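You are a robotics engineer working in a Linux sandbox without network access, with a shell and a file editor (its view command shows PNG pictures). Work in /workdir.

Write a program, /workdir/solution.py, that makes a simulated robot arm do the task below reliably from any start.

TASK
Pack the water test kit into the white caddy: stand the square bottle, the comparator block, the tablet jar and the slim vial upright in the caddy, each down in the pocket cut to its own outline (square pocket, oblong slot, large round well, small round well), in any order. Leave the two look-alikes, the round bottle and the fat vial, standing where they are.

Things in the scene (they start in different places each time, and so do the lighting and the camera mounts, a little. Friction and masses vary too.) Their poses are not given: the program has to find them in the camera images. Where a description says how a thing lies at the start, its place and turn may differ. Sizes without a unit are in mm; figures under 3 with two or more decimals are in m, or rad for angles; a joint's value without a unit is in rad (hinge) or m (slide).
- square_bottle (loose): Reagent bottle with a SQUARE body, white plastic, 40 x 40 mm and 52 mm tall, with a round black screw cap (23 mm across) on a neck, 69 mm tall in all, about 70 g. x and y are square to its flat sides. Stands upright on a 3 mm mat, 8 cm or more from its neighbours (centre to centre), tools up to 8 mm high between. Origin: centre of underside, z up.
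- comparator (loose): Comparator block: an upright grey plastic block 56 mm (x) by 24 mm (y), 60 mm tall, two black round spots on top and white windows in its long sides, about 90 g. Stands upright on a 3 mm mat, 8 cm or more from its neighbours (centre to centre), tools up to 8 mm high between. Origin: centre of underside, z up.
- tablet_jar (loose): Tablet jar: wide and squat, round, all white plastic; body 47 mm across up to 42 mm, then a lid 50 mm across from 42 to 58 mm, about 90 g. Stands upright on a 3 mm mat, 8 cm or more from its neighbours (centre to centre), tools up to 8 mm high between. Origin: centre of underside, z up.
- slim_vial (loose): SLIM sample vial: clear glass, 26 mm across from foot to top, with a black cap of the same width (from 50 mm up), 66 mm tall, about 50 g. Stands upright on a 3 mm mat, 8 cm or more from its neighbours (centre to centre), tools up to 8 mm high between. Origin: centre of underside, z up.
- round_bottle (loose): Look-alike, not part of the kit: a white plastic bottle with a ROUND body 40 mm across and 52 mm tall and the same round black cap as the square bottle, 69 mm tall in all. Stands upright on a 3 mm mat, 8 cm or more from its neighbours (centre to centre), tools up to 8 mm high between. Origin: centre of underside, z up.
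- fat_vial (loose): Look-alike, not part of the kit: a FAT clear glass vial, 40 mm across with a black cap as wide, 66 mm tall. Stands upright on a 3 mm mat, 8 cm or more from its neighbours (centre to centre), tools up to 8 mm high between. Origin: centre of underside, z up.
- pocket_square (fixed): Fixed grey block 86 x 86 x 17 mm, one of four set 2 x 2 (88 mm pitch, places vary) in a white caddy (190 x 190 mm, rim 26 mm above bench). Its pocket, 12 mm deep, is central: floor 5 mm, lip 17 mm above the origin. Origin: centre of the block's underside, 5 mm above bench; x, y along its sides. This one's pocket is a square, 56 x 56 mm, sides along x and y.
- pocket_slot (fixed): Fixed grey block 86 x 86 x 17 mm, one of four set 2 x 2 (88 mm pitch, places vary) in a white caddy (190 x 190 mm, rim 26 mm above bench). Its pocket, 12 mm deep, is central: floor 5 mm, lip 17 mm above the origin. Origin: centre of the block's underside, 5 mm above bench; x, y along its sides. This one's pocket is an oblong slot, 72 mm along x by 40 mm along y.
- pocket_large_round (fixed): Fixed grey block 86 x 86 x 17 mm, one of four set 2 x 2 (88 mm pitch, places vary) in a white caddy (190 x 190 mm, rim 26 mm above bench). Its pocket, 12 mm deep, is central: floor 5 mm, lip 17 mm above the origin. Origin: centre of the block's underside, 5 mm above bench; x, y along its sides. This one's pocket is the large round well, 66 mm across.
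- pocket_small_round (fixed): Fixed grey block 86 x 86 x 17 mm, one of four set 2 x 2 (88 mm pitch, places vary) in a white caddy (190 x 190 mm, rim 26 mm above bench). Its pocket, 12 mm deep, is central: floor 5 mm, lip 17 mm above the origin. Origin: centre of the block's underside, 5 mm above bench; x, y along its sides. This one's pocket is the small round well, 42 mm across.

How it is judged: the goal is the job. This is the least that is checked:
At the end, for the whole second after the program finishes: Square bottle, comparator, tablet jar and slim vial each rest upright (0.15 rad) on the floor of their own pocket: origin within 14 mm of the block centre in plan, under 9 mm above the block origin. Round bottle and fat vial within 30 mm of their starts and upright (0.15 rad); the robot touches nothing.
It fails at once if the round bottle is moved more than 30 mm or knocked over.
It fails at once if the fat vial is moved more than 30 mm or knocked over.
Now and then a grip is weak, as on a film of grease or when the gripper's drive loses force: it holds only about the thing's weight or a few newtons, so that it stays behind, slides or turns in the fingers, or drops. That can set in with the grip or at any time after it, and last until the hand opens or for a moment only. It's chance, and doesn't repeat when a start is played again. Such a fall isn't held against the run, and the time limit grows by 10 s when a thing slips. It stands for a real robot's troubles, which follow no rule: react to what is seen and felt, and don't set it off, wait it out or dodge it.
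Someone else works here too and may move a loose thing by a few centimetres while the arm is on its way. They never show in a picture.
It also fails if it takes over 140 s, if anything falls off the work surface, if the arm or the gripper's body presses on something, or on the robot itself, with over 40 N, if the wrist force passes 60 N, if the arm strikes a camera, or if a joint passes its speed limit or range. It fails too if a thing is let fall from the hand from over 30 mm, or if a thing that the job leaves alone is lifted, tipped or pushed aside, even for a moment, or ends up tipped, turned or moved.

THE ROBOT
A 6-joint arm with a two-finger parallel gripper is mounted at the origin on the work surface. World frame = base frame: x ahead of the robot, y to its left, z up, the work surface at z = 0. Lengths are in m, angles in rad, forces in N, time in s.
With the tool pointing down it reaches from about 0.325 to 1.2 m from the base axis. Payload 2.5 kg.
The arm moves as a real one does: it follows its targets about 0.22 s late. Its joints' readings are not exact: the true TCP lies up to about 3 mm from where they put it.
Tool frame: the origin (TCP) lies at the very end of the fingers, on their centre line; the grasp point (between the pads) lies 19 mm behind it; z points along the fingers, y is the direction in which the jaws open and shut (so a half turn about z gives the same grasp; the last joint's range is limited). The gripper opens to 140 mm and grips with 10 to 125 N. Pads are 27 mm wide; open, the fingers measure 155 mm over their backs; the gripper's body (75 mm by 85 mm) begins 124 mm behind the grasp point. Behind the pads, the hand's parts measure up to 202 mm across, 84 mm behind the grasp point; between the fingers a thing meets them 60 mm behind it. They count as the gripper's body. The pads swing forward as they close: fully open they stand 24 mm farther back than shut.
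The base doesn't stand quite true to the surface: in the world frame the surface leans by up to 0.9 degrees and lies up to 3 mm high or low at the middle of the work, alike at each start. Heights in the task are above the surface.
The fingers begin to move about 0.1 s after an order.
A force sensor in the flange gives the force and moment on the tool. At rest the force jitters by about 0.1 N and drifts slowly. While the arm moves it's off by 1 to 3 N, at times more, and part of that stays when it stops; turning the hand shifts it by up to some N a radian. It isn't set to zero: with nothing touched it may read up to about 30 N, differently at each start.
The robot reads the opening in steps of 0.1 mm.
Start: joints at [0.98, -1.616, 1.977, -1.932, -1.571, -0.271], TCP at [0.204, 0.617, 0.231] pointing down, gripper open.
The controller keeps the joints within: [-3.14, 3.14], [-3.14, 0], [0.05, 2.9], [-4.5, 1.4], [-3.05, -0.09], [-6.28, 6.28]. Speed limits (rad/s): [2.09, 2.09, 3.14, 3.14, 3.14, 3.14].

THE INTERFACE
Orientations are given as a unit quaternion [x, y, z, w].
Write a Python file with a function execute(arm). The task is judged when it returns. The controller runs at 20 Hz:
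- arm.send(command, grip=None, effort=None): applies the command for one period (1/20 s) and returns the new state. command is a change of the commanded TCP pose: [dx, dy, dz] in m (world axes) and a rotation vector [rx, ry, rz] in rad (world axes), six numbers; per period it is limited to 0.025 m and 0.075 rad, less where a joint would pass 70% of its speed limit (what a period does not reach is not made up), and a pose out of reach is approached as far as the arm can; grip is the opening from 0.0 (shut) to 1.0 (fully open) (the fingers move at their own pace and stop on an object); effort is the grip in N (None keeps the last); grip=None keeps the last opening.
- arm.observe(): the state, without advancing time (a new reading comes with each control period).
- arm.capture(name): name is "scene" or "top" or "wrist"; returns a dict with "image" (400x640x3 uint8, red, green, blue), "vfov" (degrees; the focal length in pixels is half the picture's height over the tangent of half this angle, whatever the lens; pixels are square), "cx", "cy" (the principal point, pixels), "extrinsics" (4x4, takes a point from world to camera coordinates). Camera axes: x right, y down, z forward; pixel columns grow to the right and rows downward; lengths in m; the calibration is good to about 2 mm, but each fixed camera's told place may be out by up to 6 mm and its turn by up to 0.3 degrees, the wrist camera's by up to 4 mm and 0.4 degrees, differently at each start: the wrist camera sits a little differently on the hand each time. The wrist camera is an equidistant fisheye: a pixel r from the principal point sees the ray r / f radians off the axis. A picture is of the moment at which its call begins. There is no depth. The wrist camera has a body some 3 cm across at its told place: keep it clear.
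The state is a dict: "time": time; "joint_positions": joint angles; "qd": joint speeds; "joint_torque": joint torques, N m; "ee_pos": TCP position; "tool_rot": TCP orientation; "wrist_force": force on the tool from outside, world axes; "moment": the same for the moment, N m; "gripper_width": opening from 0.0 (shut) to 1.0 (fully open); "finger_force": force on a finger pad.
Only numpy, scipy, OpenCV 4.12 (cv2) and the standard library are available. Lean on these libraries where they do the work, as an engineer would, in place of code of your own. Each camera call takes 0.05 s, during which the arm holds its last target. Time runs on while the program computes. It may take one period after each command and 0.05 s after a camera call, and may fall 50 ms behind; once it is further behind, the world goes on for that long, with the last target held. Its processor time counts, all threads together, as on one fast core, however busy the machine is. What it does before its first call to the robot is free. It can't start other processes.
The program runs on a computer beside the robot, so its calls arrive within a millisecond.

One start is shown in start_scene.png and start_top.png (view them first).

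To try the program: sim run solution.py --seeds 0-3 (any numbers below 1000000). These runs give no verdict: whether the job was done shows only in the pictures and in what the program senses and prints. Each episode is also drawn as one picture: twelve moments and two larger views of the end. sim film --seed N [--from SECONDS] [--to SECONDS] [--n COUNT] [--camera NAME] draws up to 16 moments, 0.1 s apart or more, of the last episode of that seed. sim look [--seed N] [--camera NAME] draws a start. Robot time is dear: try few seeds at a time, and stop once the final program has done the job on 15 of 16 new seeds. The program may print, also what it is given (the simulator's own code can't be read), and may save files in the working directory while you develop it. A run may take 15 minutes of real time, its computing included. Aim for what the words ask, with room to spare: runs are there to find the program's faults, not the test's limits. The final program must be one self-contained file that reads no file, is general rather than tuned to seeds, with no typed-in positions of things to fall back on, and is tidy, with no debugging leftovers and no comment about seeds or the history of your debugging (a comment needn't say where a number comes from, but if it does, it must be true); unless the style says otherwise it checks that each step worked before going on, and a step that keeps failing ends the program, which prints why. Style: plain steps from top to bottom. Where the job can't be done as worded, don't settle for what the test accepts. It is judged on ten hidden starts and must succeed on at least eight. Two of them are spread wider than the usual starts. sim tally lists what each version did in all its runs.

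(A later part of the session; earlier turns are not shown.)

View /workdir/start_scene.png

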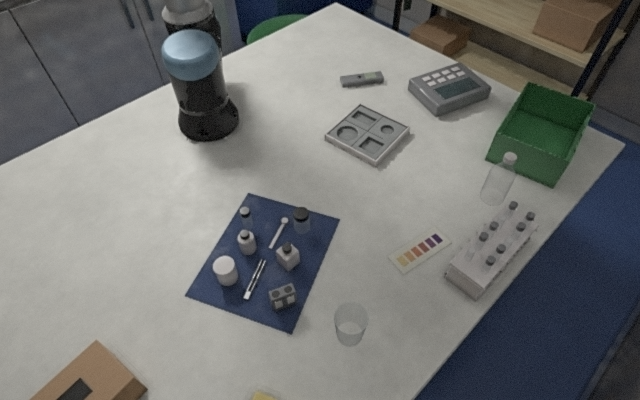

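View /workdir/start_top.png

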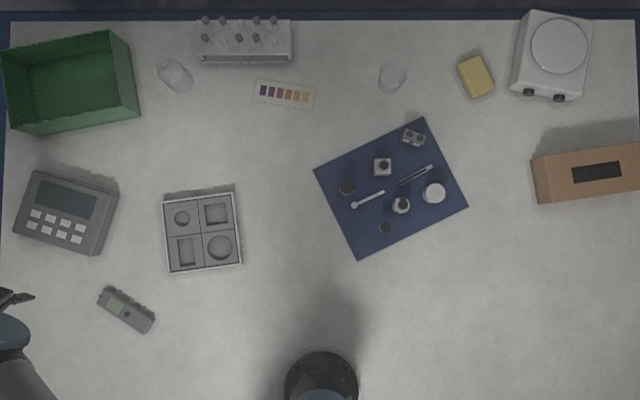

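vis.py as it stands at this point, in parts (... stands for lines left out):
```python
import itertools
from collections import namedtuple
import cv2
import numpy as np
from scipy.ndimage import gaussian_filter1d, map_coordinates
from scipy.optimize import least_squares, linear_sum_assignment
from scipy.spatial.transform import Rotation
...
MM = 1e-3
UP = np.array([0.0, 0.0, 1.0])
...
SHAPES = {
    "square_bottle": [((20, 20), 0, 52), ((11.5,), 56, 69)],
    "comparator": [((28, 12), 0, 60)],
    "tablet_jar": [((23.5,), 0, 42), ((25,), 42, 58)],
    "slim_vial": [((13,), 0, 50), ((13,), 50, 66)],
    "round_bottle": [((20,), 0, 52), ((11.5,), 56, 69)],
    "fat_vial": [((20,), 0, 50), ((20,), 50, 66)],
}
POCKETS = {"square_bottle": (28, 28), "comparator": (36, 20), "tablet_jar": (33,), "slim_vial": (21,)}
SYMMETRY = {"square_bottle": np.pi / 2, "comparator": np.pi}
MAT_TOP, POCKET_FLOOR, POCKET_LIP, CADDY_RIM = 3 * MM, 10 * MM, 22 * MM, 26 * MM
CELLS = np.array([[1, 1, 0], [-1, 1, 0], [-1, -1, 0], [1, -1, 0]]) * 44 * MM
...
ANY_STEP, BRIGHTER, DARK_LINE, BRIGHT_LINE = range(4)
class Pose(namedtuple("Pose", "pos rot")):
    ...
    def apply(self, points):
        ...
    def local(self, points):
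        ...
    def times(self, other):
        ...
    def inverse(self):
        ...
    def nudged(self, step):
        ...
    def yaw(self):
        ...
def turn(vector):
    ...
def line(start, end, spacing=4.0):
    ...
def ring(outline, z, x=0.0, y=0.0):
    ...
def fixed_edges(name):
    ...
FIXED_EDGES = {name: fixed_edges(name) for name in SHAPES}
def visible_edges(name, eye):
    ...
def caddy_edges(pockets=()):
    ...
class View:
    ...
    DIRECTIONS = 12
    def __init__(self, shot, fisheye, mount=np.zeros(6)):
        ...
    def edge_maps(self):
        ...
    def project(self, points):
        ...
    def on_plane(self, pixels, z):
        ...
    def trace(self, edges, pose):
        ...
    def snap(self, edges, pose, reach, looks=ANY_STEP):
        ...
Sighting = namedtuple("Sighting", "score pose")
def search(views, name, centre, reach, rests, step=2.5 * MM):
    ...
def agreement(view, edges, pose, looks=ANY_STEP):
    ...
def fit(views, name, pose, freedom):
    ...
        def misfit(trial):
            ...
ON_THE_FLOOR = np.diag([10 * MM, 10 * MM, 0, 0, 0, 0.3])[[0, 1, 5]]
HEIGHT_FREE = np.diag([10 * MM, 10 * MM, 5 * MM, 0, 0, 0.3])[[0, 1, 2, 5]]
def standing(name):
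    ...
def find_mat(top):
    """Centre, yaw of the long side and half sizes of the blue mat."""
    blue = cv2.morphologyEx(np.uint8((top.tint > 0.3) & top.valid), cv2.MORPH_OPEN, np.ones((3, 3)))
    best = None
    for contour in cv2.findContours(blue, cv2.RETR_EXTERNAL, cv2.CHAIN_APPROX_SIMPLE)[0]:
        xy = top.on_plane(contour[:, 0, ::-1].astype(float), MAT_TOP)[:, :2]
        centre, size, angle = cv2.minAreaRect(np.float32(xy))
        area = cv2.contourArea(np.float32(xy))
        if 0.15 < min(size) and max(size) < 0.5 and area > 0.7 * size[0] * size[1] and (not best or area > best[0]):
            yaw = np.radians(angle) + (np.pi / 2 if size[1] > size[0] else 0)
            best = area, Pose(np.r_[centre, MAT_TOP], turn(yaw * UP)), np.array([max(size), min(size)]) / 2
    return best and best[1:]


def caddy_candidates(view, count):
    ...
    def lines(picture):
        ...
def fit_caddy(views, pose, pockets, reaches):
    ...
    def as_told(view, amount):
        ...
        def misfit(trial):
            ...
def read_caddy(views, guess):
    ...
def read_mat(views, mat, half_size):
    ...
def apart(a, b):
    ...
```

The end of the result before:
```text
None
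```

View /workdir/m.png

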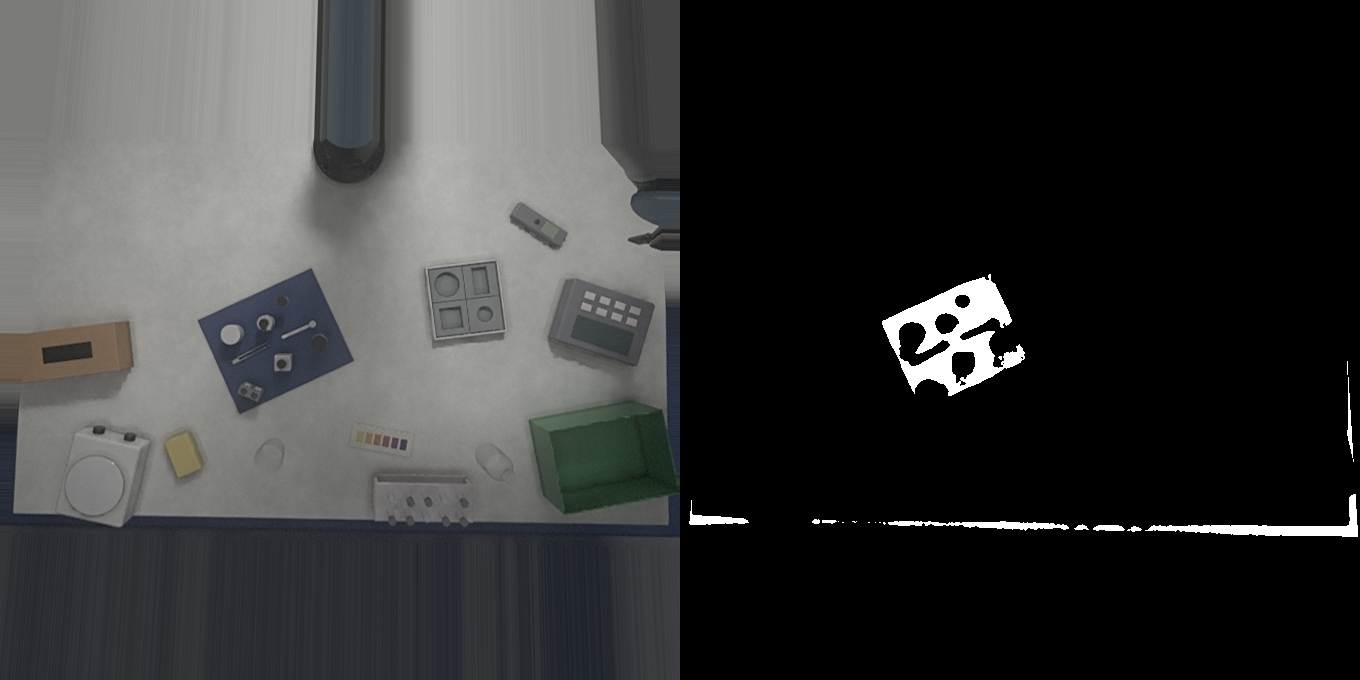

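```bash
cd /workdir; sed -i 's/np.uint8((top.tint > 0.3) & top.valid)/np.uint8((top.tint > np.median(top.tint[top.valid]) + 0.17) \& top.valid)/; s/area = cv2.contourArea(np.float32(xy))/area = cv2.contourArea(np.float32(xy))/; s/area > 0.7 \* size/area > 0.6 * size/' vis.py; OMP_NUM_THREADS=1 python3 t1.py
```

View /workdir/m.png

```text
0 [ 0.5338 -0.1749] [0.1665 0.1356] [(32.8, array([0.42, 0.33])), (14.2, array([0.43, 0.22])), (12.8, array([0.52, 0.34]))] 0.07 0.43
1 [0.4409 0.2902] [0.1645 0.1345] [(31.7, array([ 0.59, -0.26])), (11.5, array([ 0.69, -0.27])), (11.3, array([ 0.6 , -0.16]))] 0.04 0.4
2 [ 0.611  -0.1294] [0.1639 0.1347] [(30.9, array([0.48, 0.33])), (16.4, array([0.57, 0.28])), (13.7, array([0.41, 0.74]))] 0.04 0.4
3 [0.5577 0.2267] [0.1645 0.1354] [(33.2, array([ 0.52, -0.21])), (16.4, array([ 0.43, -0.17])), (14.5, array([ 0.56, -0.12]))] 0.03 0.4
4 [ 0.5482 -0.1934] [0.1641 0.1336] [(29.2, array([0.49, 0.19])), (14.4, array([0.58, 0.16])), (13.4, array([0.53, 0.28]))] 0.03 0.39
5 [0.5289 0.2107] [0.1668 0.1366] [(35.5, array([ 0.49, -0.21])), (16.3, array([ 0.4 , -0.16])), (15.6, array([ 0.44, -0.29]))] 0.03 0.39
6 [ 0.5026 -0.1875] [0.1653 0.1354] [(28.1, array([0.64, 0.15])), (14.1, array([0.45, 0.65])), (13.2, array([0.74, 0.13]))] 0.03 0.39
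8 [0.4506 0.3026] [0.1655 0.1359] [(37.3, array([ 0.53, -0.24])), (16.2, array([ 0.43, -0.26])), (15.9, array([ 0.5 , -0.14]))] 0.04 0.39
9 [ 0.5327 -0.2287] [0.1646 0.1357] [(34.2, array([0.46, 0.21])), (15.7, array([0.56, 0.19])), (13.6, array([0.48, 0.31]))] 0.03 0.39
10 [0.4996 0.2629] [0.1643 0.1345] [(28.2, array([ 0.59, -0.15])), (15.0, array([ 0.55, -0.06])), (13.1, array([ 0.5 , -0.19]))] 0.03 0.38
11 [ 0.5769 -0.3002] [0.1636 0.1351] [(32.6, array([0.49, 0.14])), (14.9, array([0.59, 0.17])), (13.2, array([0.52, 0.04]))] 0.03 0.38
12 [ 0.4633 -0.2258] [0.1642 0.1346] [(27.9, array([0.56, 0.1 ])), (16.7, array([0.66, 0.06])), (13.9, array([0.53, 0.01]))] 0.03 0.38
13 [0.4223 0.3062] [0.1674 0.1368] [(38.5, array([ 0.57, -0.15])), (15.6, array([ 0.62, -0.06])), (15.2, array([ 0.48, -0.11]))] 0.03 0.38
14 [0.5167 0.2237] [0.1635 0.1343] [(31.4, array([ 0.5 , -0.12])), (15.7, array([ 0.59, -0.17])), (14.9, array([0.45, 0.62]))] 0.04 0.38
15 [0.5293 0.2774] [0.1656 0.1367] [(35.4, array([ 0.61, -0.21])), (15.2, array([ 0.59, -0.11])), (14.7, array([ 0.5 , -0.22]))] 0.03 0.39
16 [ 0.5563 -0.21  ] [0.1634 0.1339] [(28.6, array([0.47, 0.29])), (13.8, array([0.37, 0.31])), (13.3, array([0.45, 0.19]))] 0.04 0.38
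17 [0.4626 0.2969] [0.1625 0.1336] [(34.9, array([ 0.56, -0.18])), (17.7, array([ 0.65, -0.15])), (13.2, array([ 0.51, -0.3 ]))] 0.03 0.38
18 [ 0.5126 -0.2845] [0.1662 0.1356] [(27.4, array([0.51, 0.22])), (12.1, array([0.62, 0.23])), (12.1, array([0.82, 0.74]))] 0.03 0.38
19 [0.6147 0.078 ] [0.1655 0.1361] [(26.1, array([ 0.52, -0.25])), (12.3, array([ 0.63, -0.24])), (11.6, array([0.49, 0.62]))] 0.03 0.38
caddy 0.023248031903231776 [ 0.5124 -0.2023 -0.0041] [ 0.5139 -0.2034  0.    ] [-0.003   0.0054  1.    ] [-0.0019  0.0004  0.     -0.0003  0.0049  0.0002] 0.5583688870000003
[[0.079  0.103  0.002  0.0591]
 [0.1368 0.0165 0.0232 0.0337]
 [0.0659 0.0309 0.0077 0.2379]
 [0.4043 0.0047 0.     0.0029]]
0.9861156290000004
square_bottle 0.63 [ 0.582   0.3628 -0.0074] [np.float64(0.63), np.float64(0.43), np.float64(0.3)] [(0.68, [0.4, -0.2]), (0.65, [0.3, 0.3]), (0.58, [-0.4, 0.0]), (0.5, [0.0, 1.3])]
comparator 0.74 [ 0.4609  0.2215 -0.0043] [np.float64(0.74), np.float64(0.18), np.float64(0.33)] [(0.78, [0.9, -0.1]), (0.79, [0.4, -0.3]), (0.76, [-0.3, 0.0]), (0.79, [0.0, 0.3])]
tablet_jar 0.64 [ 0.4173  0.3136 -0.0038] [np.float64(0.64), np.float64(0.34), np.float64(0.29)] [(0.66, [0.5, -0.4]), (0.63, [-0.0, -0.3]), (0.69, [-0.6, 0.3]), (0.6, [-0.6, -0.3])]
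slim_vial 0.66 [ 0.626   0.2865 -0.0065] [np.float64(0.66), np.float64(0.4), np.float64(0.45)] [(0.65, [0.2, 0.1]), (0.62, [0.5, 0.5]), (0.64, [0.2, -0.0]), (0.53, [0.1, 1.1])]
round_bottle 0.66 [ 0.4853  0.127  -0.002 ] [np.float64(0.66), np.float64(0.36), np.float64(0.38)] [(0.74, [0.7, 0.3]), (0.65, [0.6, -0.1]), (0.63, [-0.3, -0.1]), (0.73, [0.0, -0.3])]
fat_vial 0.59 [ 0.6238  0.145  -0.0042] [np.float64(0.55), np.float64(0.59), np.float64(0.33)] [(0.72, [0.0, 0.1]), (0.67, [0.3, -0.5]), (0.47, [0.1, -0.1]), (0.74, [-0.2, -0.2])]
caddy 0.7274966558165817 [ 0.4701  0.3107 -0.0086] [0.4767 0.3114 0.    ] [-0.0163 -0.0005  0.9999] [ 0.0001 -0.0039  0.     -0.0048 -0.0051 -0.0076] 0.5598393909999988
[[0.7275 0.1829 0.1353 0.1438]
 [0.1261 0.1072 0.2776 0.8048]
 [0.2224 0.8241 0.1844 0.1338]
 [0.0355 0.075  0.8063 0.2667]]
  subset [(array([ 0.4702,  0.31  , -0.0086]), array([-0.0017, -0.0014,  0.    ,  0.0006, -0.0003, -0.    ]))]
0.9202918100000002
square_bottle 0.61 [ 0.5933 -0.0183 -0.0037] [np.float64(0.61), np.float64(0.36), np.float64(0.26)] [(0.64, [-0.3, 0.1]), (0.61, [-0.1, 0.4]), (0.57, [0.0, -0.1]), (0.54, [-0.4, 1.2])]
comparator 0.76 [ 0.7126 -0.064  -0.0062] [np.float64(0.76), np.float64(0.3), np.float64(0.33)] [(0.76, [-0.2, 0.2]), (0.75, [0.2, 0.4]), (0.78, [0.2, -0.2]), (0.57, [0.1, 1.3])]
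tablet_jar 0.74 [ 0.5393 -0.1436 -0.0028] [np.float64(0.74), np.float64(0.29), np.float64(0.34)] [(0.73, [0.2, -0.2]), (0.75, [0.3, -0.3]), (0.75, [-0.1, 0.1]), (0.69, [-0.1, -0.4])]
slim_vial 0.68 [ 0.6697 -0.2412 -0.0021] [np.float64(0.68), np.float64(0.32), np.float64(0.34)] [(0.72, [0.2, 0.2]), (0.69, [0.4, -0.4]), (0.65, [-0.0, -0.3]), (0.74, [-0.1, -0.1])]
round_bottle 0.6 [ 0.5154 -0.2196 -0.0036] [np.float64(0.6), np.float64(0.44), np.float64(0.39)] [(0.7, [0.5, 0.1]), (0.63, [0.1, -0.2]), (0.53, [-0.8, -0.4]), (0.69, [0.4, 0.1])]
fat_vial 0.74 [ 0.6854 -0.1677 -0.0084] [np.float64(0.74), np.float64(0.51), np.float64(0.3)] [(0.82, [-0.4, 0.4]), (0.81, [0.1, 0.4]), (0.71, [0.1, -0.1]), (0.61, [0.2, 1.6])]
caddy 0.7424766628600965 [ 0.5975 -0.2704 -0.0056] [ 0.5926 -0.2603  0.    ] [-0.0011 -0.0018  1.    ] [ 0.003  -0.0017  0.     -0.0013 -0.0016 -0.0005] 0.4793052959999997
[[0.7425 0.1469 0.1667 0.1766]
 [0.1487 0.7968 0.2679 0.111 ]
 [0.229  0.1107 0.1622 0.8278]
 [0.0494 0.2464 0.834  0.0487]]
  subset [(array([ 0.5975, -0.2706, -0.0055]), array([ 0.0022, -0.001 ,  0.    ,  0.0001,  0.0008,  0.0001]))]
0.8714403799999992
square_bottle 0.68 [ 0.378   0.2762 -0.0053] [np.float64(0.68), np.float64(0.35), np.float64(0.22)] [(0.67, [0.3, -0.0]), (0.68, [0.2, -0.1]), (0.69, [-0.1, 0.0]), (0.66, [-0.2, 0.1])]
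comparator 0.76 [ 0.5134  0.1905 -0.003 ] [np.float64(0.76), np.float64(0.3), np.float64(0.26)] [(0.79, [0.1, 0.1]), (0.77, [0.2, -0.3]), (0.72, [-0.1, -0.1]), (0.73, [-0.3, -0.2])]
tablet_jar 0.85 [ 0.516   0.2761 -0.0037] [np.float64(0.85), np.float64(0.37), np.float64(0.23)] [(0.94, [0.0, -0.0]), (0.94, [0.3, -0.3]), (0.76, [-0.0, 0.0]), (0.76, [0.1, -0.0])]
slim_vial 0.46 [ 0.347   0.3966 -0.0016] [np.float64(0.46), np.float64(0.38), np.float64(0.36)] [(0.49, [0.0, 0.3]), (0.35, [0.8, -0.4]), (0.46, [-0.5, 0.9]), (0.4, [-0.5, 0.2])]
round_bottle 0.6 [ 0.3763  0.1682 -0.0058] [np.float64(0.6), np.float64(0.42), np.float64(0.38)] [(0.66, [0.2, 0.1]), (0.56, [-0.0, -0.2]), (0.61, [-0.8, -0.8]), (0.73, [0.0, 0.1])]
fat_vial 0.6 [ 0.5118  0.398  -0.0063] [np.float64(0.6), np.float64(0.5), np.float64(0.4)] [(0.58, [-0.1, 0.3]), (0.61, [0.7, -0.3]), (0.62, [0.1, -0.0]), (0.43, [1.6, 0.4])]
```

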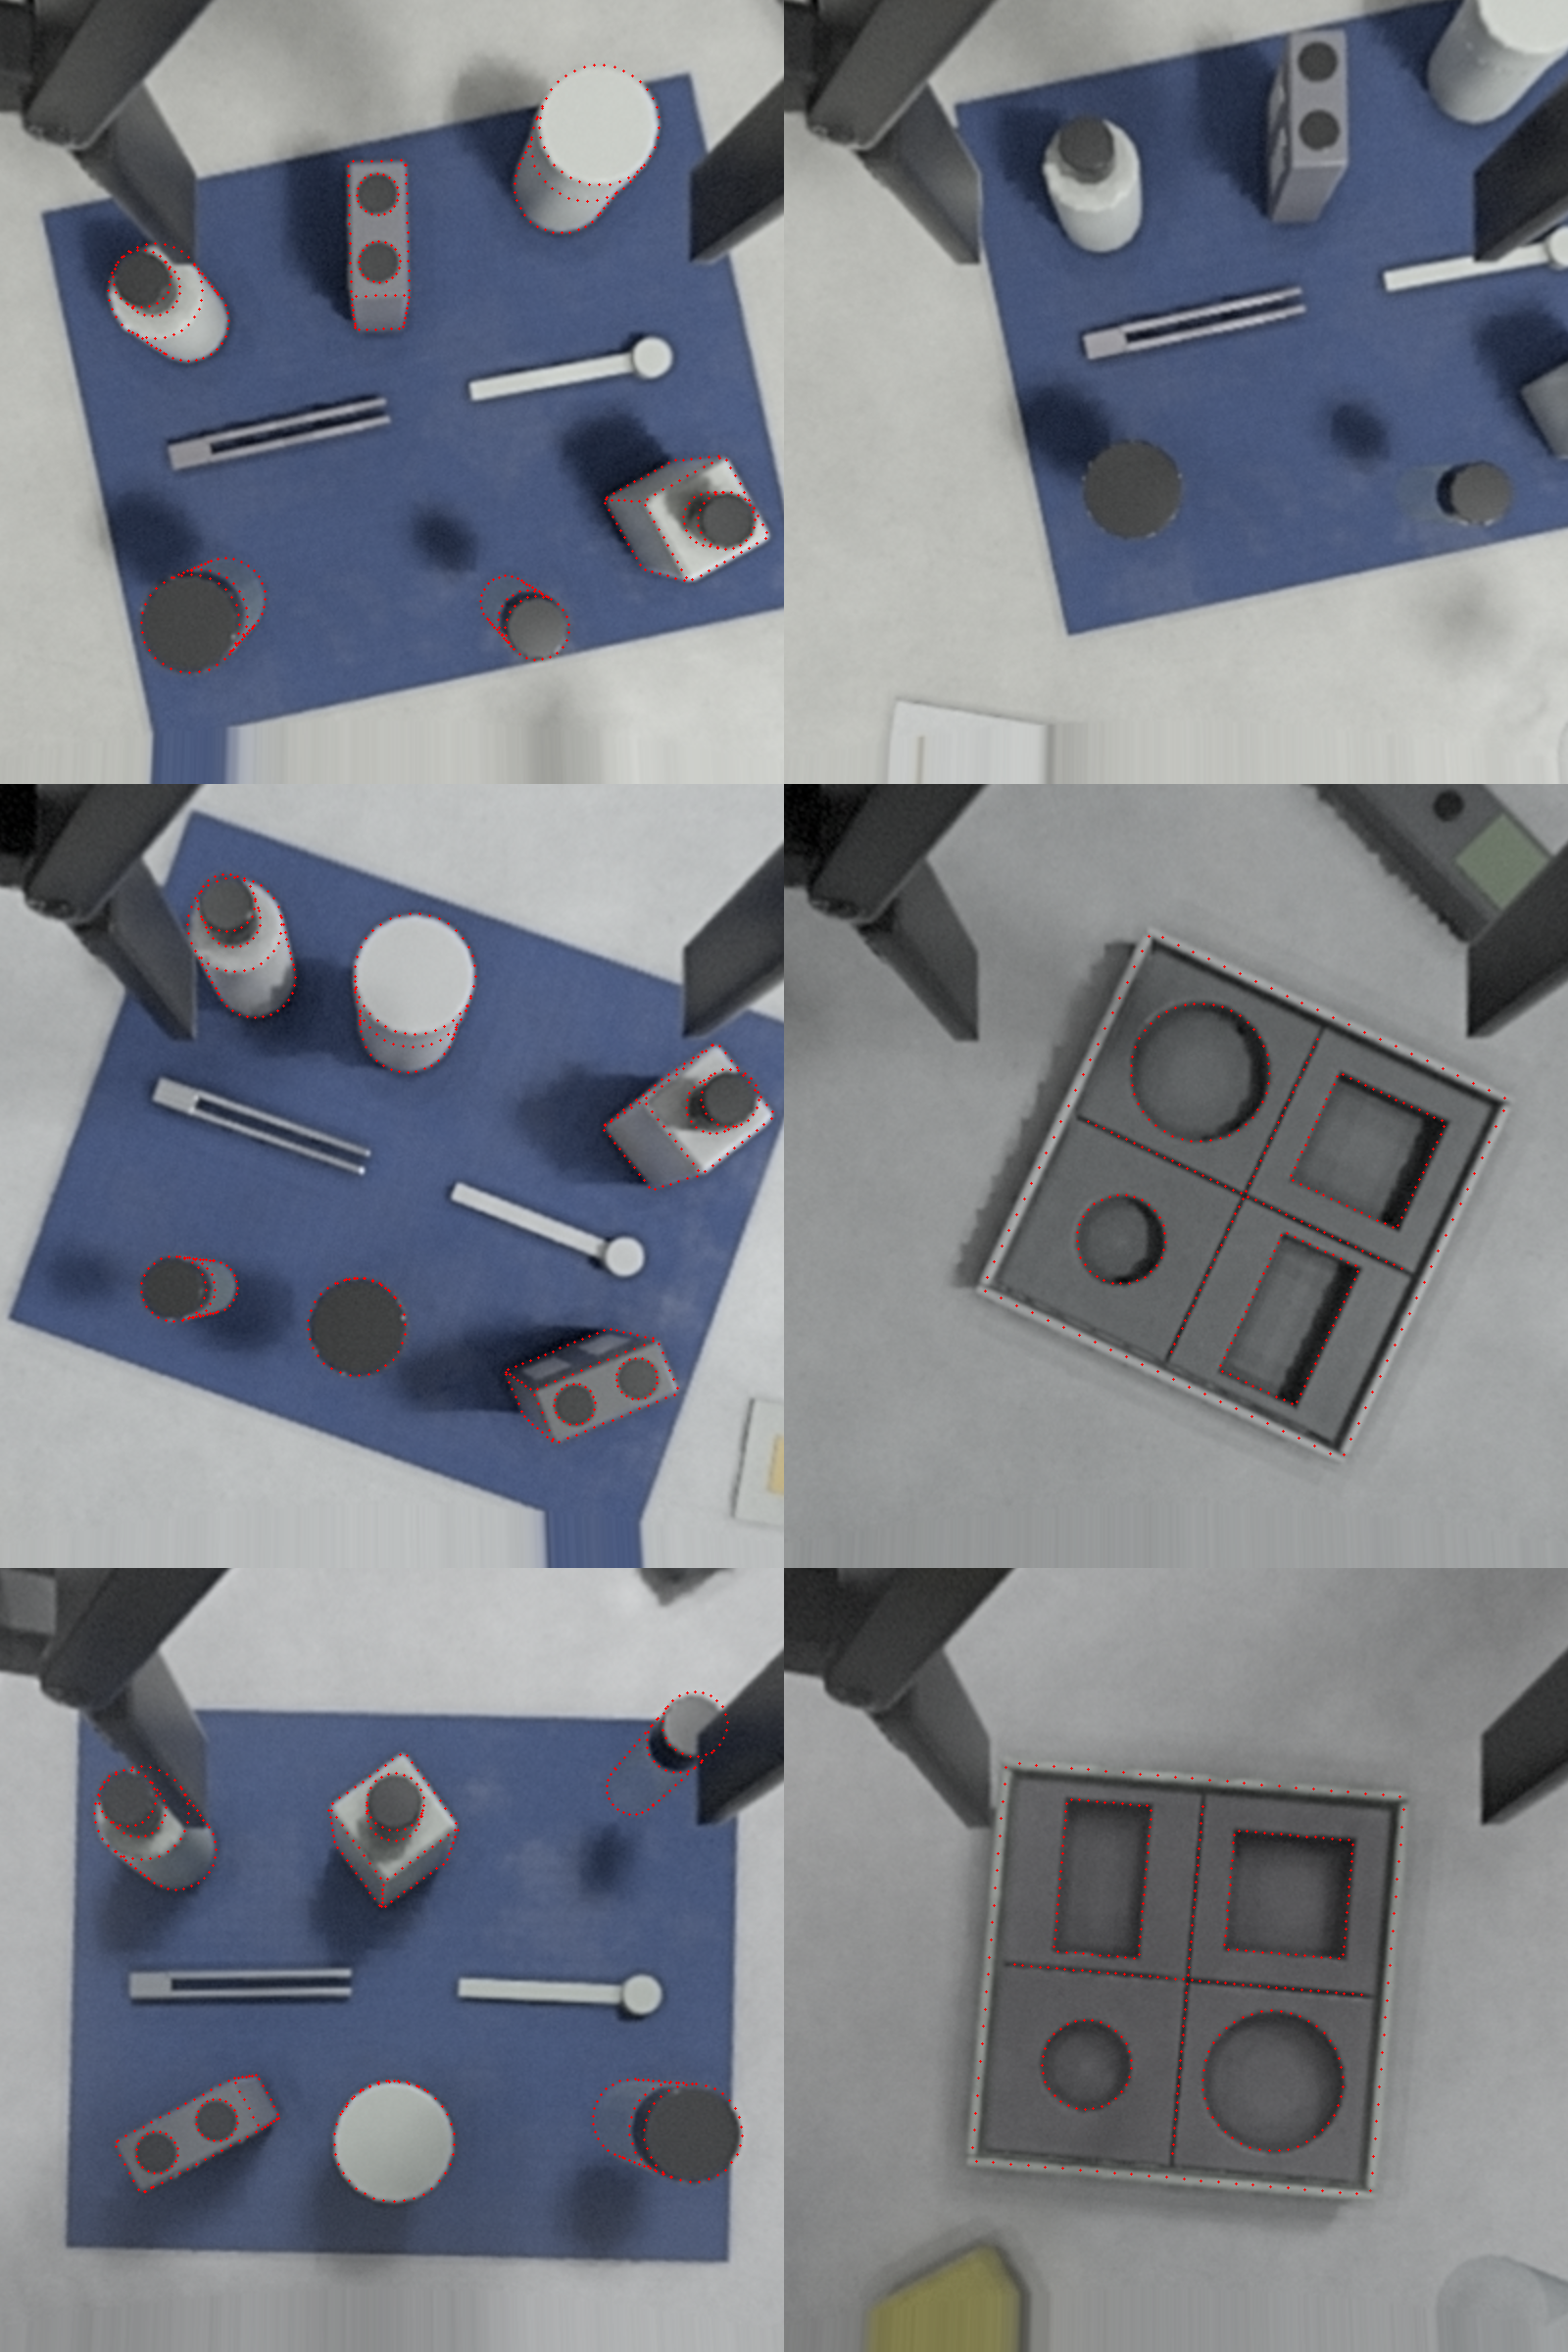

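```bash
cd /workdir; cat > act.py <<'E'


# ---------------------------------------------------------------- the arm

class Failure(Exception):
    """A step did not work."""


PERIOD, FULL_OPENING, GRIP_FORCE = 0.05, 0.140, 25
POINTING_DOWN = np.diag([1.0, -1.0, -1.0])


def tool_down(pos, yaw):
    return Pose(np.asarray(pos, float), turn(yaw * UP) @ POINTING_DOWN)


def rotation_between(start, end):
    return Rotation.from_matrix(end @ start.T).as_rotvec()


class Robot:
    """Smooth and force-guarded moves, the gripper and the wrist camera."""

    def __init__(self, arm):
        self.arm, self.state, self.mount = arm, arm.observe(), np.zeros(6)
        self.target = self.pose

    @property
    def pose(self):
        return Pose(np.array(self.state["ee_pos"]), Rotation.from_quat(self.state["tool_rot"]).as_matrix())

    @property
    def opening(self):
        return self.state["gripper_width"] * FULL_OPENING

    @property
    def force(self):
        return np.array(self.state["wrist_force"])

    def step(self, target, **gripper):
        shift, spin = target.pos - self.target.pos, rotation_between(self.target.rot, target.rot)
        command = np.r_[shift, spin] / max(1, np.linalg.norm(shift) / 0.024, np.linalg.norm(spin) / 0.072)
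        self.state = self.arm.send(command, **gripper)
        self.target = self.target.nudged(command)
        LOG.append((self.state, self.target.pos))

    def settle(self):
        for _ in range(30):
            self.step(self.target)
            if np.linalg.norm(self.pose.pos - self.target.pos) < 0.6 * MM and abs(self.state["qd"]).max() < 0.02:
                return
        self.target = self.pose

    def move(self, goal, speed=0.35, via=(), stop=None, settle=True):
        """Move to goal through the via points. Halts and returns False as soon as stop() is true."""
        start = self.target
        path = np.vstack([start.pos, *via, goal.pos])
        along = np.r_[0, np.cumsum(np.linalg.norm(np.diff(path, axis=0), axis=1))]
        spin = rotation_between(start.rot, goal.rot)
        cruise = int(max(along[-1] / speed, np.linalg.norm(spin) / 1.3) / PERIOD) + 1
        for share in np.cumsum(np.convolve(np.ones(cruise) / cruise, np.ones(5) / 5)):
            pos = np.array([np.interp(share * along[-1], along, axis) for axis in path.T])
            self.step(Pose(pos, turn(share * spin) @ start.rot))
            if stop and stop():
                return self.halt()
        for _ in range(5 if settle else 0):
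            self.step(self.target)
            if stop and stop():
                return self.halt()
        if settle:
            self.settle()
        return True

    def halt(self):
        here = self.pose
        for _ in range(4):
            self.step(here)
        return False

    def pushed(self, limit):
        """A stop test: has the force on the tool changed by limit from now?"""
        rest = self.force
        return lambda: np.linalg.norm(self.force - rest) > limit

    def open_to(self, opening, wait=True):
        self.step(self.target, grip=min(opening / FULL_OPENING, 1.0))
        for _ in range(20 if wait else 0):
            if abs(self.opening - min(opening, FULL_OPENING)) < 2 * MM:
                break
            self.step(self.target)

    def close(self):
        self.step(self.target, grip=0.0, effort=GRIP_FORCE)
        widths = []
        while len(widths) < 6 or (np.ptp(widths[-3:]) > 0.3 * MM and len(widths) < 25):
            self.step(self.target)
            widths.append(self.opening)

    def look(self):
        shot = self.arm.capture("wrist")
        self.state = self.arm.observe()
        SHOTS.append((self.state, shot, self.mount))
        return View(shot, True, self.mount)
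LOG=[];SHOTS=[]

def say(robot,*a): print(f"{robot.state['time']:.1f}",*a)

def execute(arm):
    import pickle,time
    np.set_printoptions(precision=4,suppress=True,linewidth=150)
    robot = Robot(arm)
    shot=arm.capture("top")
    try:
        top = View(shot, False)
        mat, half = find_mat(top)
        guess = caddy_candidates(top, 1)[0].pose
        views=[]
        for yaw,h in ((1.3,.15),(0,.22),(-1.3,.15)):
            robot.move(tool_down(guess.pos+h*UP-.045*turn(yaw*UP)[:,0],yaw));views.append(robot.look())
        sc,caddy,seats,robot.mount=read_caddy(views,guess);say(robot,sc,caddy.pos,robot.mount)
        yaw=(mat.yaw)%np.pi-np.pi/2;views=[]
        for side in np.array([-1,1])*np.sign(mat.pos[1]-caddy.pos[1]):
            robot.move(tool_down(mat.pos+turn(yaw*UP)@[-.05,side*.05,.22],yaw));views.append(robot.look())
        things=read_mat(views,mat,half)
        for n,s in things.items(): say(robot,n,round(s.score,2),s.pose.pos)
        for n in POCKETS:
            p=things[n].pose; sym=SYMMETRY.get(n)
            yaw=(p.yaw+sym/2)%sym-sym/2 if sym else yaw*0+(mat.yaw+np.pi/2)%np.pi-np.pi/2
            w=2*MM*SHAPES[n][0][0][-1]
            robot.open_to(.1,False)
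            robot.move(tool_down(p.pos+.09*UP,yaw))
            v=robot.look();s=fit([v],n,search([v],n,p.pos,.06,standing(n))[0].pose,ON_THE_FLOOR);say(robot,n,round(s.score,2),s.pose.pos-p.pos);p=s.pose
            if sym: yaw+=(p.yaw-yaw+sym/2)%sym-sym/2
            robot.open_to(w+.026,False)
            robot.move(tool_down(p.pos+.085*UP,yaw))
            robot.move(tool_down(p.pos+.024*UP,yaw),.12,stop=robot.pushed(8))
            v=robot.look();s=fit([v],n,p,ON_THE_FLOOR);say(robot,' low',round(s.score,2),s.pose.pos-p.pos)
            robot.close();say(robot,' w',robot.opening,robot.state['finger_force'])
            hold=robot.pose.inverse().times(p)
            def chk():
                v=robot.look();e=robot.pose.times(hold);s=fit([v],n,e,np.diag([.005,.005,.005,.1,.1,.1]))
                say(robot,' held',round(agreement(v,visible_edges(n,e.local(v.camera.pos)),e),2),round(s.score,2),robot.pose.rot.T@(s.pose.pos-e.pos),robot.pose.rot.T@rotation_between(e.rot,s.pose.rot),robot.opening)
            chk()
            robot.move(tool_down(p.pos+.114*UP,yaw),.15);chk()
            q=seats[n]
            if sym: yaw+=(q.yaw-yaw+sym/2)%sym-sym/2
            robot.move(tool_down(q.pos+.114*UP,yaw),.25);chk()
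            robot.move(tool_down(q.pos+.034*UP,yaw),.15)
            f=robot.force;k=len(LOG)
            r=robot.move(tool_down(q.pos+.012*UP,yaw),.015,stop=robot.pushed(3))
            say(robot,' touch',r,robot.pose.pos-q.pos-.024*UP,np.array([l[0]['wrist_force'][2]-f[2] for l in LOG[k:]]).round(1))
            robot.open_to(w+.02)
            robot.move(tool_down(q.pos+.09*UP,yaw),.2)
            robot.open_to(.1)
            v=robot.look();s=fit([v],n,search([v],n,q.pos,.02,standing(n))[0].pose,ON_THE_FLOOR);say(robot,' placed',round(s.score,2),s.pose.pos-q.pos)
    finally:
        pickle.dump((shot,LOG,SHOTS),open('d/r_%.3f.pk'%mat.pos[0],'wb'))
E
cat vis.py act.py > p2.py; sim run p2.py --seeds 3-6; ls d
```

```text
seed 3: ran (61.15 s, 2.25 s of it while the program computed)
  peaks (forces smoothed over 0.04 s; joint_speed as a share of its limit): {'wrist_N': 35.76, 'joint_speed': 0.54}
  printed:
    7.7 0.8735135244512787 [ 0.5124 -0.1984 -0.0053] [-0.0002  0.0006  0.     -0.0002  0.0005  0.0001]
    11.0 square_bottle 0.66 [0.5812 0.36   0.0008]
    11.0 comparator 0.76 [0.4624 0.2217 0.0006]
    11.0 tablet_jar 0.68 [0.4188 0.3121 0.0014]
    11.0 slim_vial 0.57 [0.6237 0.2849 0.0035]
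    11.0 round_bottle 0.69 [0.4866 0.1285 0.0036]
    11.0 fat_vial 0.64 [0.6219 0.147  0.005 ]
    13.2 square_bottle 0.72 [ 0.0002 -0.0008  0.    ]
    15.1  low 0.67 [-0.0002 -0.0001  0.    ]
    15.5  w 0.03904 24.879010319709778
    15.5  held 0.53 0.67 [-0.0009  0.0008  0.0034] [-0.0071  0.0072  0.0051] 0.03904
    16.9  held 0.48 0.64 [-0.001   0.0007  0.0047] [-0.0096  0.0095  0.0098] 0.03904
    20.0  held 0.42 0.68 [-0.002   0.0005  0.0078] [-0.0141  0.0178  0.0108] 0.03904
    22.2  touch False [ 0.0011 -0.0011  0.0025] [ 0.1  0.1  0.3  0.1  0.4  0.3  0.2  0.1  0.3 -0.1  0.5  0.3  0.1  0.4 -0.1  0.6 22.9 37.1 34.7 19.   7.9]
    23.8  placed 0.66 [ 0.0008 -0.0014  0.    ]
    25.9 comparator 0.73 [-0.0001 -0.0005  0.    ]
    27.7  low 0.69 [-0.0003 -0.0002  0.    ]
    28.1  w 0.023180000000000003 25.816831290721893
    28.1  held 0.51 0.55 [-0.0002  0.0009  0.0013] [-0.0097  0.0081 -0.0051] 0.023180000000000003
    29.4  held 0.51 0.54 [-0.0003  0.0005  0.0019] [-0.0054  0.0085  0.0012] 0.023180000000000003
    32.2  held 0.44 0.5 [-0.0005 -0.0013  0.0014] [0.0256 0.0064 0.0093] 0.023180000000000003
    34.3  touch False [ 0.0011 -0.001   0.004 ] [-0.3 -0.2  0.   0.2 -0.1 -0.2 -0.2 -0.1 -0.2 -0.1 -0.4 -0.  -0.2 -0.2 22.6 36.4 33.9 18.7  9.4]
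    35.9  placed 0.67 [-0.0004 -0.0005  0.    ]
    38.4 tablet_jar 0.72 [-0.0011 -0.0012  0.    ]
    40.2  low 0.6 [-0.0002 -0.0005  0.    ]
    40.6  w 0.048799999999999996 24.424759447574615
    40.6  held 0.52 0.64 [-0.0012 -0.0002  0.0045] [-0.0055  0.0092 -0.    ] 0.048799999999999996
    41.9  held 0.36 0.5 [-0.0021 -0.0014  0.0083] [ 0.0082  0.0169 -0.0003] 0.048678
    44.7  held 0.27 0.42 [-0.0016 -0.0008  0.0036] [0.005  0.0055 0.    ] 0.048678
    46.7  touch False [ 0.001  -0.0007  0.0052] [ 0.1 -0.   0.   0.1 -0.3 -0.3 -0.   0.  -0.2 -0.  -0.   0.3 19.7 29.6 29.  18.2  9. ]
    48.2  placed 0.71 [0.0008 0.001  0.    ]
    50.3 slim_vial 0.57 [-0.0003  0.0002  0.    ]
    52.1  low 0.57 [-0.0002  0.      0.    ]
    52.4  w 0.024766 26.175270527601242
    52.5  held 0.4 0.59 [-0.0031 -0.0016  0.0152] [ 0.0064  0.0403 -0.0004] 0.024766
    53.7  held 0.33 0.52 [-0.0027 -0.0016  0.0115] [0.0148 0.0149 0.0001] 0.024766
    56.2  held 0.4 0.58 [-0.0039 -0.002   0.0149] [0.0156 0.0182 0.0002] 0.024766
    58.2  touch False [ 0.0008 -0.0006  0.0049] [-0.   0.5  0.5  0.4  0.5  0.3  0.4  0.7  0.5  0.2  0.3  0.3  4.2 21.8 22.5 13.3  6.8]
    59.8  placed 0.46 [ 0.0003 -0.0009  0.    ]
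seed 4: ran (57.12 s, 2.47 s of it while the program computed)
  peaks (forces smoothed over 0.04 s; joint_speed as a share of its limit): {'wrist_N': 35.19, 'joint_speed': 0.59}
  printed:
    6.7 0.8608009435551779 [ 0.4938  0.1971 -0.0101] [ 0.0001  0.0014  0.      0.     -0.0006 -0.0001]
    10.0 square_bottle 0.62 [ 0.4699 -0.1129 -0.0051]
    10.0 comparator 0.72 [ 0.6503 -0.0701 -0.0037]
    10.0 tablet_jar 0.79 [ 0.6494 -0.2035 -0.0011]
    10.0 slim_vial 0.46 [ 0.4665 -0.2571 -0.    ]
    10.0 round_bottle 0.74 [ 0.5003 -0.1857 -0.0031]
    10.0 fat_vial 0.62 [ 0.6305 -0.3014 -0.0003]
    12.2 square_bottle 0.67 [ 0.0007 -0.0001  0.    ]
    14.1  low 0.61 [-0.0003  0.0002  0.    ]
    14.5  w 0.039162 24.816182255744934
    14.6  held 0.44 0.66 [-0.0013  0.0011  0.0044] [-0.0105  0.0032  0.0075] 0.039162
    15.9  held 0.41 0.65 [-0.0019  0.0006  0.0063] [-0.0091  0.0104 -0.0102] 0.039162
    18.0  held 0.38 0.59 [-0.0031  0.001   0.0092] [-0.0186  0.011   0.0416] 0.039162
    20.2  touch False [0.0009 0.0001 0.002 ] [ 0.1  0.1  0.1  0.3  0.1  0.3  0.3  0.3  0.2  0.5  0.3  0.3  0.3  0.4  0.6  0.3 11.6 23.2 23.  11.4  6.3]
    21.8  placed 0.67 [-0.0003 -0.0006  0.    ]
    23.5 comparator 0.62 [ 0.     -0.0012  0.    ]
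    25.4  low 0.7 [-0.0002 -0.0002  0.    ]
    25.7  w 0.023302 26.484323143959045
    25.8  held 0.45 0.5 [-0.0011  0.0004  0.0021] [-0.0095 -0.0029  0.0196] 0.023302
    27.0  held 0.5 0.53 [-0.0002  0.0006 -0.0006] [ 0.0005 -0.0055 -0.0084] 0.023302
    28.8  held 0.47 0.5 [-0.0016 -0.0002  0.0028] [ 0.0039 -0.0094  0.0059] 0.023302
    31.1  touch False [ 0.0015 -0.      0.0017] [ 0.   0.1  0.1  0.   0.1 -0.3 -0.5 -0.4 -0.3 -0.1 -0.1  0.1  0.1  0.3  0.5  0.4 -0.1 23.4 36.8 34.4 18.   8.5]
    32.7  placed 0.64 [ 0.0001 -0.0002  0.    ]
    34.7 tablet_jar 0.7 [-0.0006 -0.0009  0.    ]
    36.5  low 0.54 [ 0.0002 -0.0003  0.    ]
    36.8  w 0.048799999999999996 24.716805517673492
    36.9  held 0.5 0.63 [-0.0016 -0.0003  0.0046] [ 0.0076  0.0003 -0.0002] 0.048799999999999996
    38.1  held 0.48 0.59 [-0.0012 -0.0003  0.0043] [0.0054 0.0042 0.    ] 0.048799999999999996
    40.9  held 0.36 0.53 [-0.0016 -0.0002  0.0054] [-0.0008 -0.0045  0.0001] 0.048799999999999996
    42.9  touch False [0.0013 0.0003 0.0045] [-0.1  0.  -0.3 -0.3  0.1  0.3  0.  -0.4 -0.1 -0.5 -0.2 -0.2  0.1 21.2 32.5 32.7 20.6  9.9]
    44.4  placed 0.67 [0.0007 0.001  0.    ]
    46.7 slim_vial 0.5 [-0.0015  0.      0.    ]
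    48.5  low 0.6 [0.0004 0.0003 0.    ]
    48.8  w 0.024888 26.310471296310425
    48.9  held 0.42 0.63 [-0.0044 -0.0018  0.0178] [0.0081 0.0333 0.    ] 0.024888
    50.1  held 0.27 0.36 [-0.0021 -0.002   0.0045] [ 0.039  -0.0245  0.0001] 0.024644
    52.6  held 0.27 0.53 [-0.0047 -0.0019  0.0168] [ 0.015  -0.0034 -0.0007] 0.024644
    54.2  touch False [0.0006 0.     0.0097] [ 0.2  0.4  0.4  0.5  6.2 12.7 13.1  8.1  3.8]
    55.7  placed 0.58 [-0.0005  0.001   0.    ]
seed 5: ran (60.9 s, 2.3 s of it while the program computed)
  peaks (forces smoothed over 0.04 s; joint_speed as a share of its limit): {'wrist_N': 43.72, 'joint_speed': 0.46}
  printed:
    7.7 0.8533244991038395 [ 0.4847 -0.218  -0.0081] [-0.0006  0.0031  0.     -0.0025 -0.003  -0.0001]
    11.1 square_bottle 0.67 [ 0.4644  0.171  -0.0027]
    11.1 comparator 0.71 [ 0.6034  0.2099 -0.0007]
    11.1 tablet_jar 0.77 [ 0.4902  0.0766 -0.0003]
    11.1 slim_vial 0.59 [0.5595 0.2711 0.0007]
    11.1 round_bottle 0.7 [0.4181 0.278  0.0005]
    11.1 fat_vial 0.7 [ 0.6     0.1105 -0.0006]
    13.3 square_bottle 0.66 [-0.0001 -0.0006  0.    ]
    15.1  low 0.67 [-0.0002 -0.0001  0.    ]
    15.6  w 0.039162 24.803941547870636
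    15.6  held 0.54 0.61 [-0.0006  0.0009  0.0014] [-0.0127 -0.004  -0.0028] 0.039162
    17.0  held 0.19 0.22 [ 0.0029  0.0008 -0.0061] [-0.0003  0.0091 -0.0308] 0.0
    19.2  held 0.11 0.24 [ 0.0014  0.0019 -0.0064] [-0.0023 -0.0283  0.0195] 0.0
    22.4  touch True [-0.      0.     -0.0119] [ 0.3  0.1  0.6  0.3  0.1  0.6  0.3  0.1  0.6  0.6  0.5  0.9  0.7  0.4  0.7  0.6  0.9  0.3  0.8  0.4  0.3  0.3  0.5  0.5  0.5  0.3  0.7  0.3 -0.
      0.2  0.4  0.4  0.2  0.2 -0.   0.1  0.3  0.3  0.5  0.4]
    24.9  placed 0.33 [ 0.0018 -0.0086  0.    ]
    26.9 comparator 0.66 [-0.0004 -0.0001  0.    ]
    28.7  low 0.58 [0.     0.0001 0.    ]
    29.1  w 0.023302 25.247819423675537
    29.1  held 0.48 0.54 [-0.0008  0.0004  0.0026] [-0.0071  0.0007  0.011 ] 0.023302
    30.4  held 0.48 0.52 [-0.0008 -0.0004  0.0031] [0.0034 0.0005 0.013 ] 0.023302
    33.2  held 0.48 0.53 [-0.001  -0.0002  0.0031] [0.0008 0.0049 0.0078] 0.023302
    35.3  touch False [ 0.0006 -0.0006  0.0033] [-0.  -0.3 -0.2 -0.1 -0.4  0.2 -0.4 -0.1  0.   0.1  0.1 -0.1 -0.1 -0.3  3.  23.2 22.2  9.8  6. ]
    36.9  placed 0.62 [-0.0008  0.0001  0.    ]
    38.8 tablet_jar 0.73 [-0.0005 -0.0009  0.    ]
    40.5  low 0.61 [-0.0002 -0.0003  0.    ]
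    40.9  w 0.048799999999999996 24.40249800682068
    40.9  held 0.5 0.64 [-0.0009 -0.0006  0.0042] [ 0.0075  0.0085 -0.0001] 0.048799999999999996
    42.2  held 0.48 0.63 [-0.0013 -0.0008  0.0063] [ 0.0043  0.0148 -0.0004] 0.048799999999999996
    44.3  held 0.26 0.49 [-0.0017 -0.0007  0.0073] [-0.0031  0.0163  0.0002] 0.048799999999999996
    46.2  touch False [ 0.0007 -0.0008  0.0056] [ 0.   0.1 -0.1  0.2  0.3  0.2  0.3  0.1  0.5  0.2  0.  15.3 24.8 25.  14.8  7.6]
    47.7  placed 0.72 [-0.0001  0.0008  0.    ]
    50.1 slim_vial 0.58 [-0.0004  0.0002  0.    ]
    51.8  low 0.59 [-0.0004  0.0003  0.    ]
    52.2  w 0.024888 26.395141929388046
    52.2  held 0.47 0.69 [-0.004  -0.0018  0.0161] [0.0108 0.0291 0.0001] 0.024888
    53.5  held 0.41 0.65 [-0.0041 -0.002   0.0164] [0.0119 0.0299 0.    ] 0.024888
    56.0  held 0.32 0.63 [-0.0046 -0.002   0.0157] [ 0.0114  0.0238 -0.0005] 0.024888
    57.9  touch False [ 0.0009 -0.0007  0.0057] [-0.1  0.  -0.1 -0.1 -0.1  0.3  0.   0.5  0.1  0.2  0.2 15.7 23.6 23.3 13.8  8.3]
    59.5  placed 0.47 [ 0.0001 -0.0004  0.    ]
seed 6: ran (58.45 s, 2.15 s of it while the program computed)
  peaks (forces smoothed over 0.04 s; joint_speed as a share of its limit): {'wrist_N': 32.64, 'joint_speed': 0.55}
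  printed:
    7.0 0.8449369428171702 [ 0.6427  0.1398 -0.0034] [-0.001   0.0002  0.      0.     -0.0004 -0.0001]
    10.2 square_bottle 0.66 [ 0.4537 -0.1862  0.0007]
    10.2 comparator 0.73 [ 0.5546 -0.332   0.0015]
    10.2 tablet_jar 0.76 [ 0.6074 -0.1494  0.0035]
    10.2 slim_vial 0.46 [ 0.3917 -0.2431  0.0031]
    10.2 round_bottle 0.79 [ 0.5662 -0.2098  0.0014]
    10.2 fat_vial 0.55 [ 0.4845 -0.0755  0.0006]
    12.3 square_bottle 0.72 [-0. -0.  0.]
    14.2  low 0.68 [-0.0002 -0.      0.    ]
    14.6  w 0.03904 24.95965003967285
    14.6  held 0.47 0.72 [-0.0005  0.0011  0.0021] [-0.0081  0.001  -0.0108] 0.03904
    16.0  held 0.41 0.67 [-0.001   0.0012  0.0038] [-0.0123  0.0018 -0.0116] 0.03904
    18.0  held 0.36 0.59 [-0.0016  0.0016  0.0062] [-0.0225  0.0126 -0.0076] 0.03904
    20.2  touch False [ 0.0012 -0.0001  0.0022] [-0.4 -0.2  0.1  0.1  0.2  0.2  0.2  0.3  0.3  0.2  0.1  0.2  0.  -0.2 -0.1  0.1 15.5 28.9 27.8 15.2  7.2]
    21.8  placed 0.63 [ 0.0002 -0.001   0.    ]
    23.8 comparator 0.68 [-0.0013  0.0002  0.    ]
    25.6  low 0.63 [-0.0001  0.0004  0.    ]
    26.0  w 0.023180000000000003 25.90628832578659
    26.0  held 0.52 0.6 [-0.0016  0.0008  0.0015] [-0.0067 -0.0171 -0.0053] 0.023180000000000003
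    27.3  held 0.48 0.55 [-0.0011 -0.0004  0.0032] [0.0119 0.0065 0.0004] 0.023180000000000003
    30.2  held 0.45 0.54 [-0.0012 -0.0007  0.0059] [ 0.0152  0.0172 -0.002 ] 0.023180000000000003
    32.4  touch False [0.0014 0.0001 0.0019] [ 0.4 -0.1  0.1  0.3 -0.2 -0.  -0.2 -0.  -0.3  0.1  0.1 -0.2 -0.1 -0.   0.6  0.2  1.4 22.1 34.2 31.9 17.8  9.2]
    34.0  placed 0.64 [ 0.0007 -0.0002  0.    ]
    36.0 tablet_jar 0.73 [0.0005 0.0007 0.    ]
    37.8  low 0.62 [0.0001 0.0005 0.    ]
    38.1  w 0.048678 24.840962290763855
    38.2  held 0.5 0.66 [-0.0007  0.0007  0.0021] [-0.0027 -0.0064 -0.0003] 0.048678
    39.5  held 0.51 0.63 [-0.0011  0.0002  0.0034] [ 0.0024 -0.0041  0.0001] 0.048678
    41.6  held 0.31 0.37 [0.0006 0.0004 0.0015] [0.0026 0.0354 0.0001] 0.048312
    43.4  touch False [0.0007 0.     0.007 ] [ 0.1  0.   0.1  0.5  0.5  0.3  0.4  0.3  0.   8.5 18.5 18.6 11.   5.3]
    44.9  placed 0.65 [0.0003 0.0002 0.    ]
    47.2 slim_vial 0.54 [-0.0003  0.0008  0.    ]
    49.0  low 0.6 [0.0002 0.0002 0.    ]
    49.3  w 0.024766 26.539546251296997
    49.4  held 0.53 0.58 [-0.0031 -0.001   0.0137] [-0.0095  0.0189 -0.0002] 0.024766
    50.7  held 0.49 0.5 [-0.002  -0.0001  0.0092] [-0.0178  0.0141  0.0003] 0.025498
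    53.2  held 0.41 0.59 [-0.0033 -0.0009  0.0154] [-0.0078  0.0405  0.0022] 0.025498
    55.5  touch False [ 0.0013 -0.0001  0.0018] [-0.2  0.4  0.  -0.   0.2  0.4  0.1  0.4  0.1  0.4  0.4  1.6  1.6  1.9  2.   1.5  1.2 16.6 25.1 24.3 14.4  7.7]
    57.1  placed 0.59 [ 0.0007 -0.0003  0.    ]
seed 3 drawn, picture: /workdir/pics/film_8_3.png
seed 4 drawn, picture: /workdir/pics/film_8_4.png
seed 5 drawn, picture: /workdir/pics/film_8_5.png
seed 6 drawn, picture: /workdir/pics/film_8_6.png
4 run
r_0.514.pk
r_0.519.pk
r_0.530.pk
r_0.559.pk
start_17096198.pk
v_17222836.pk
v_17222867.pk
v_17223002.pk
```

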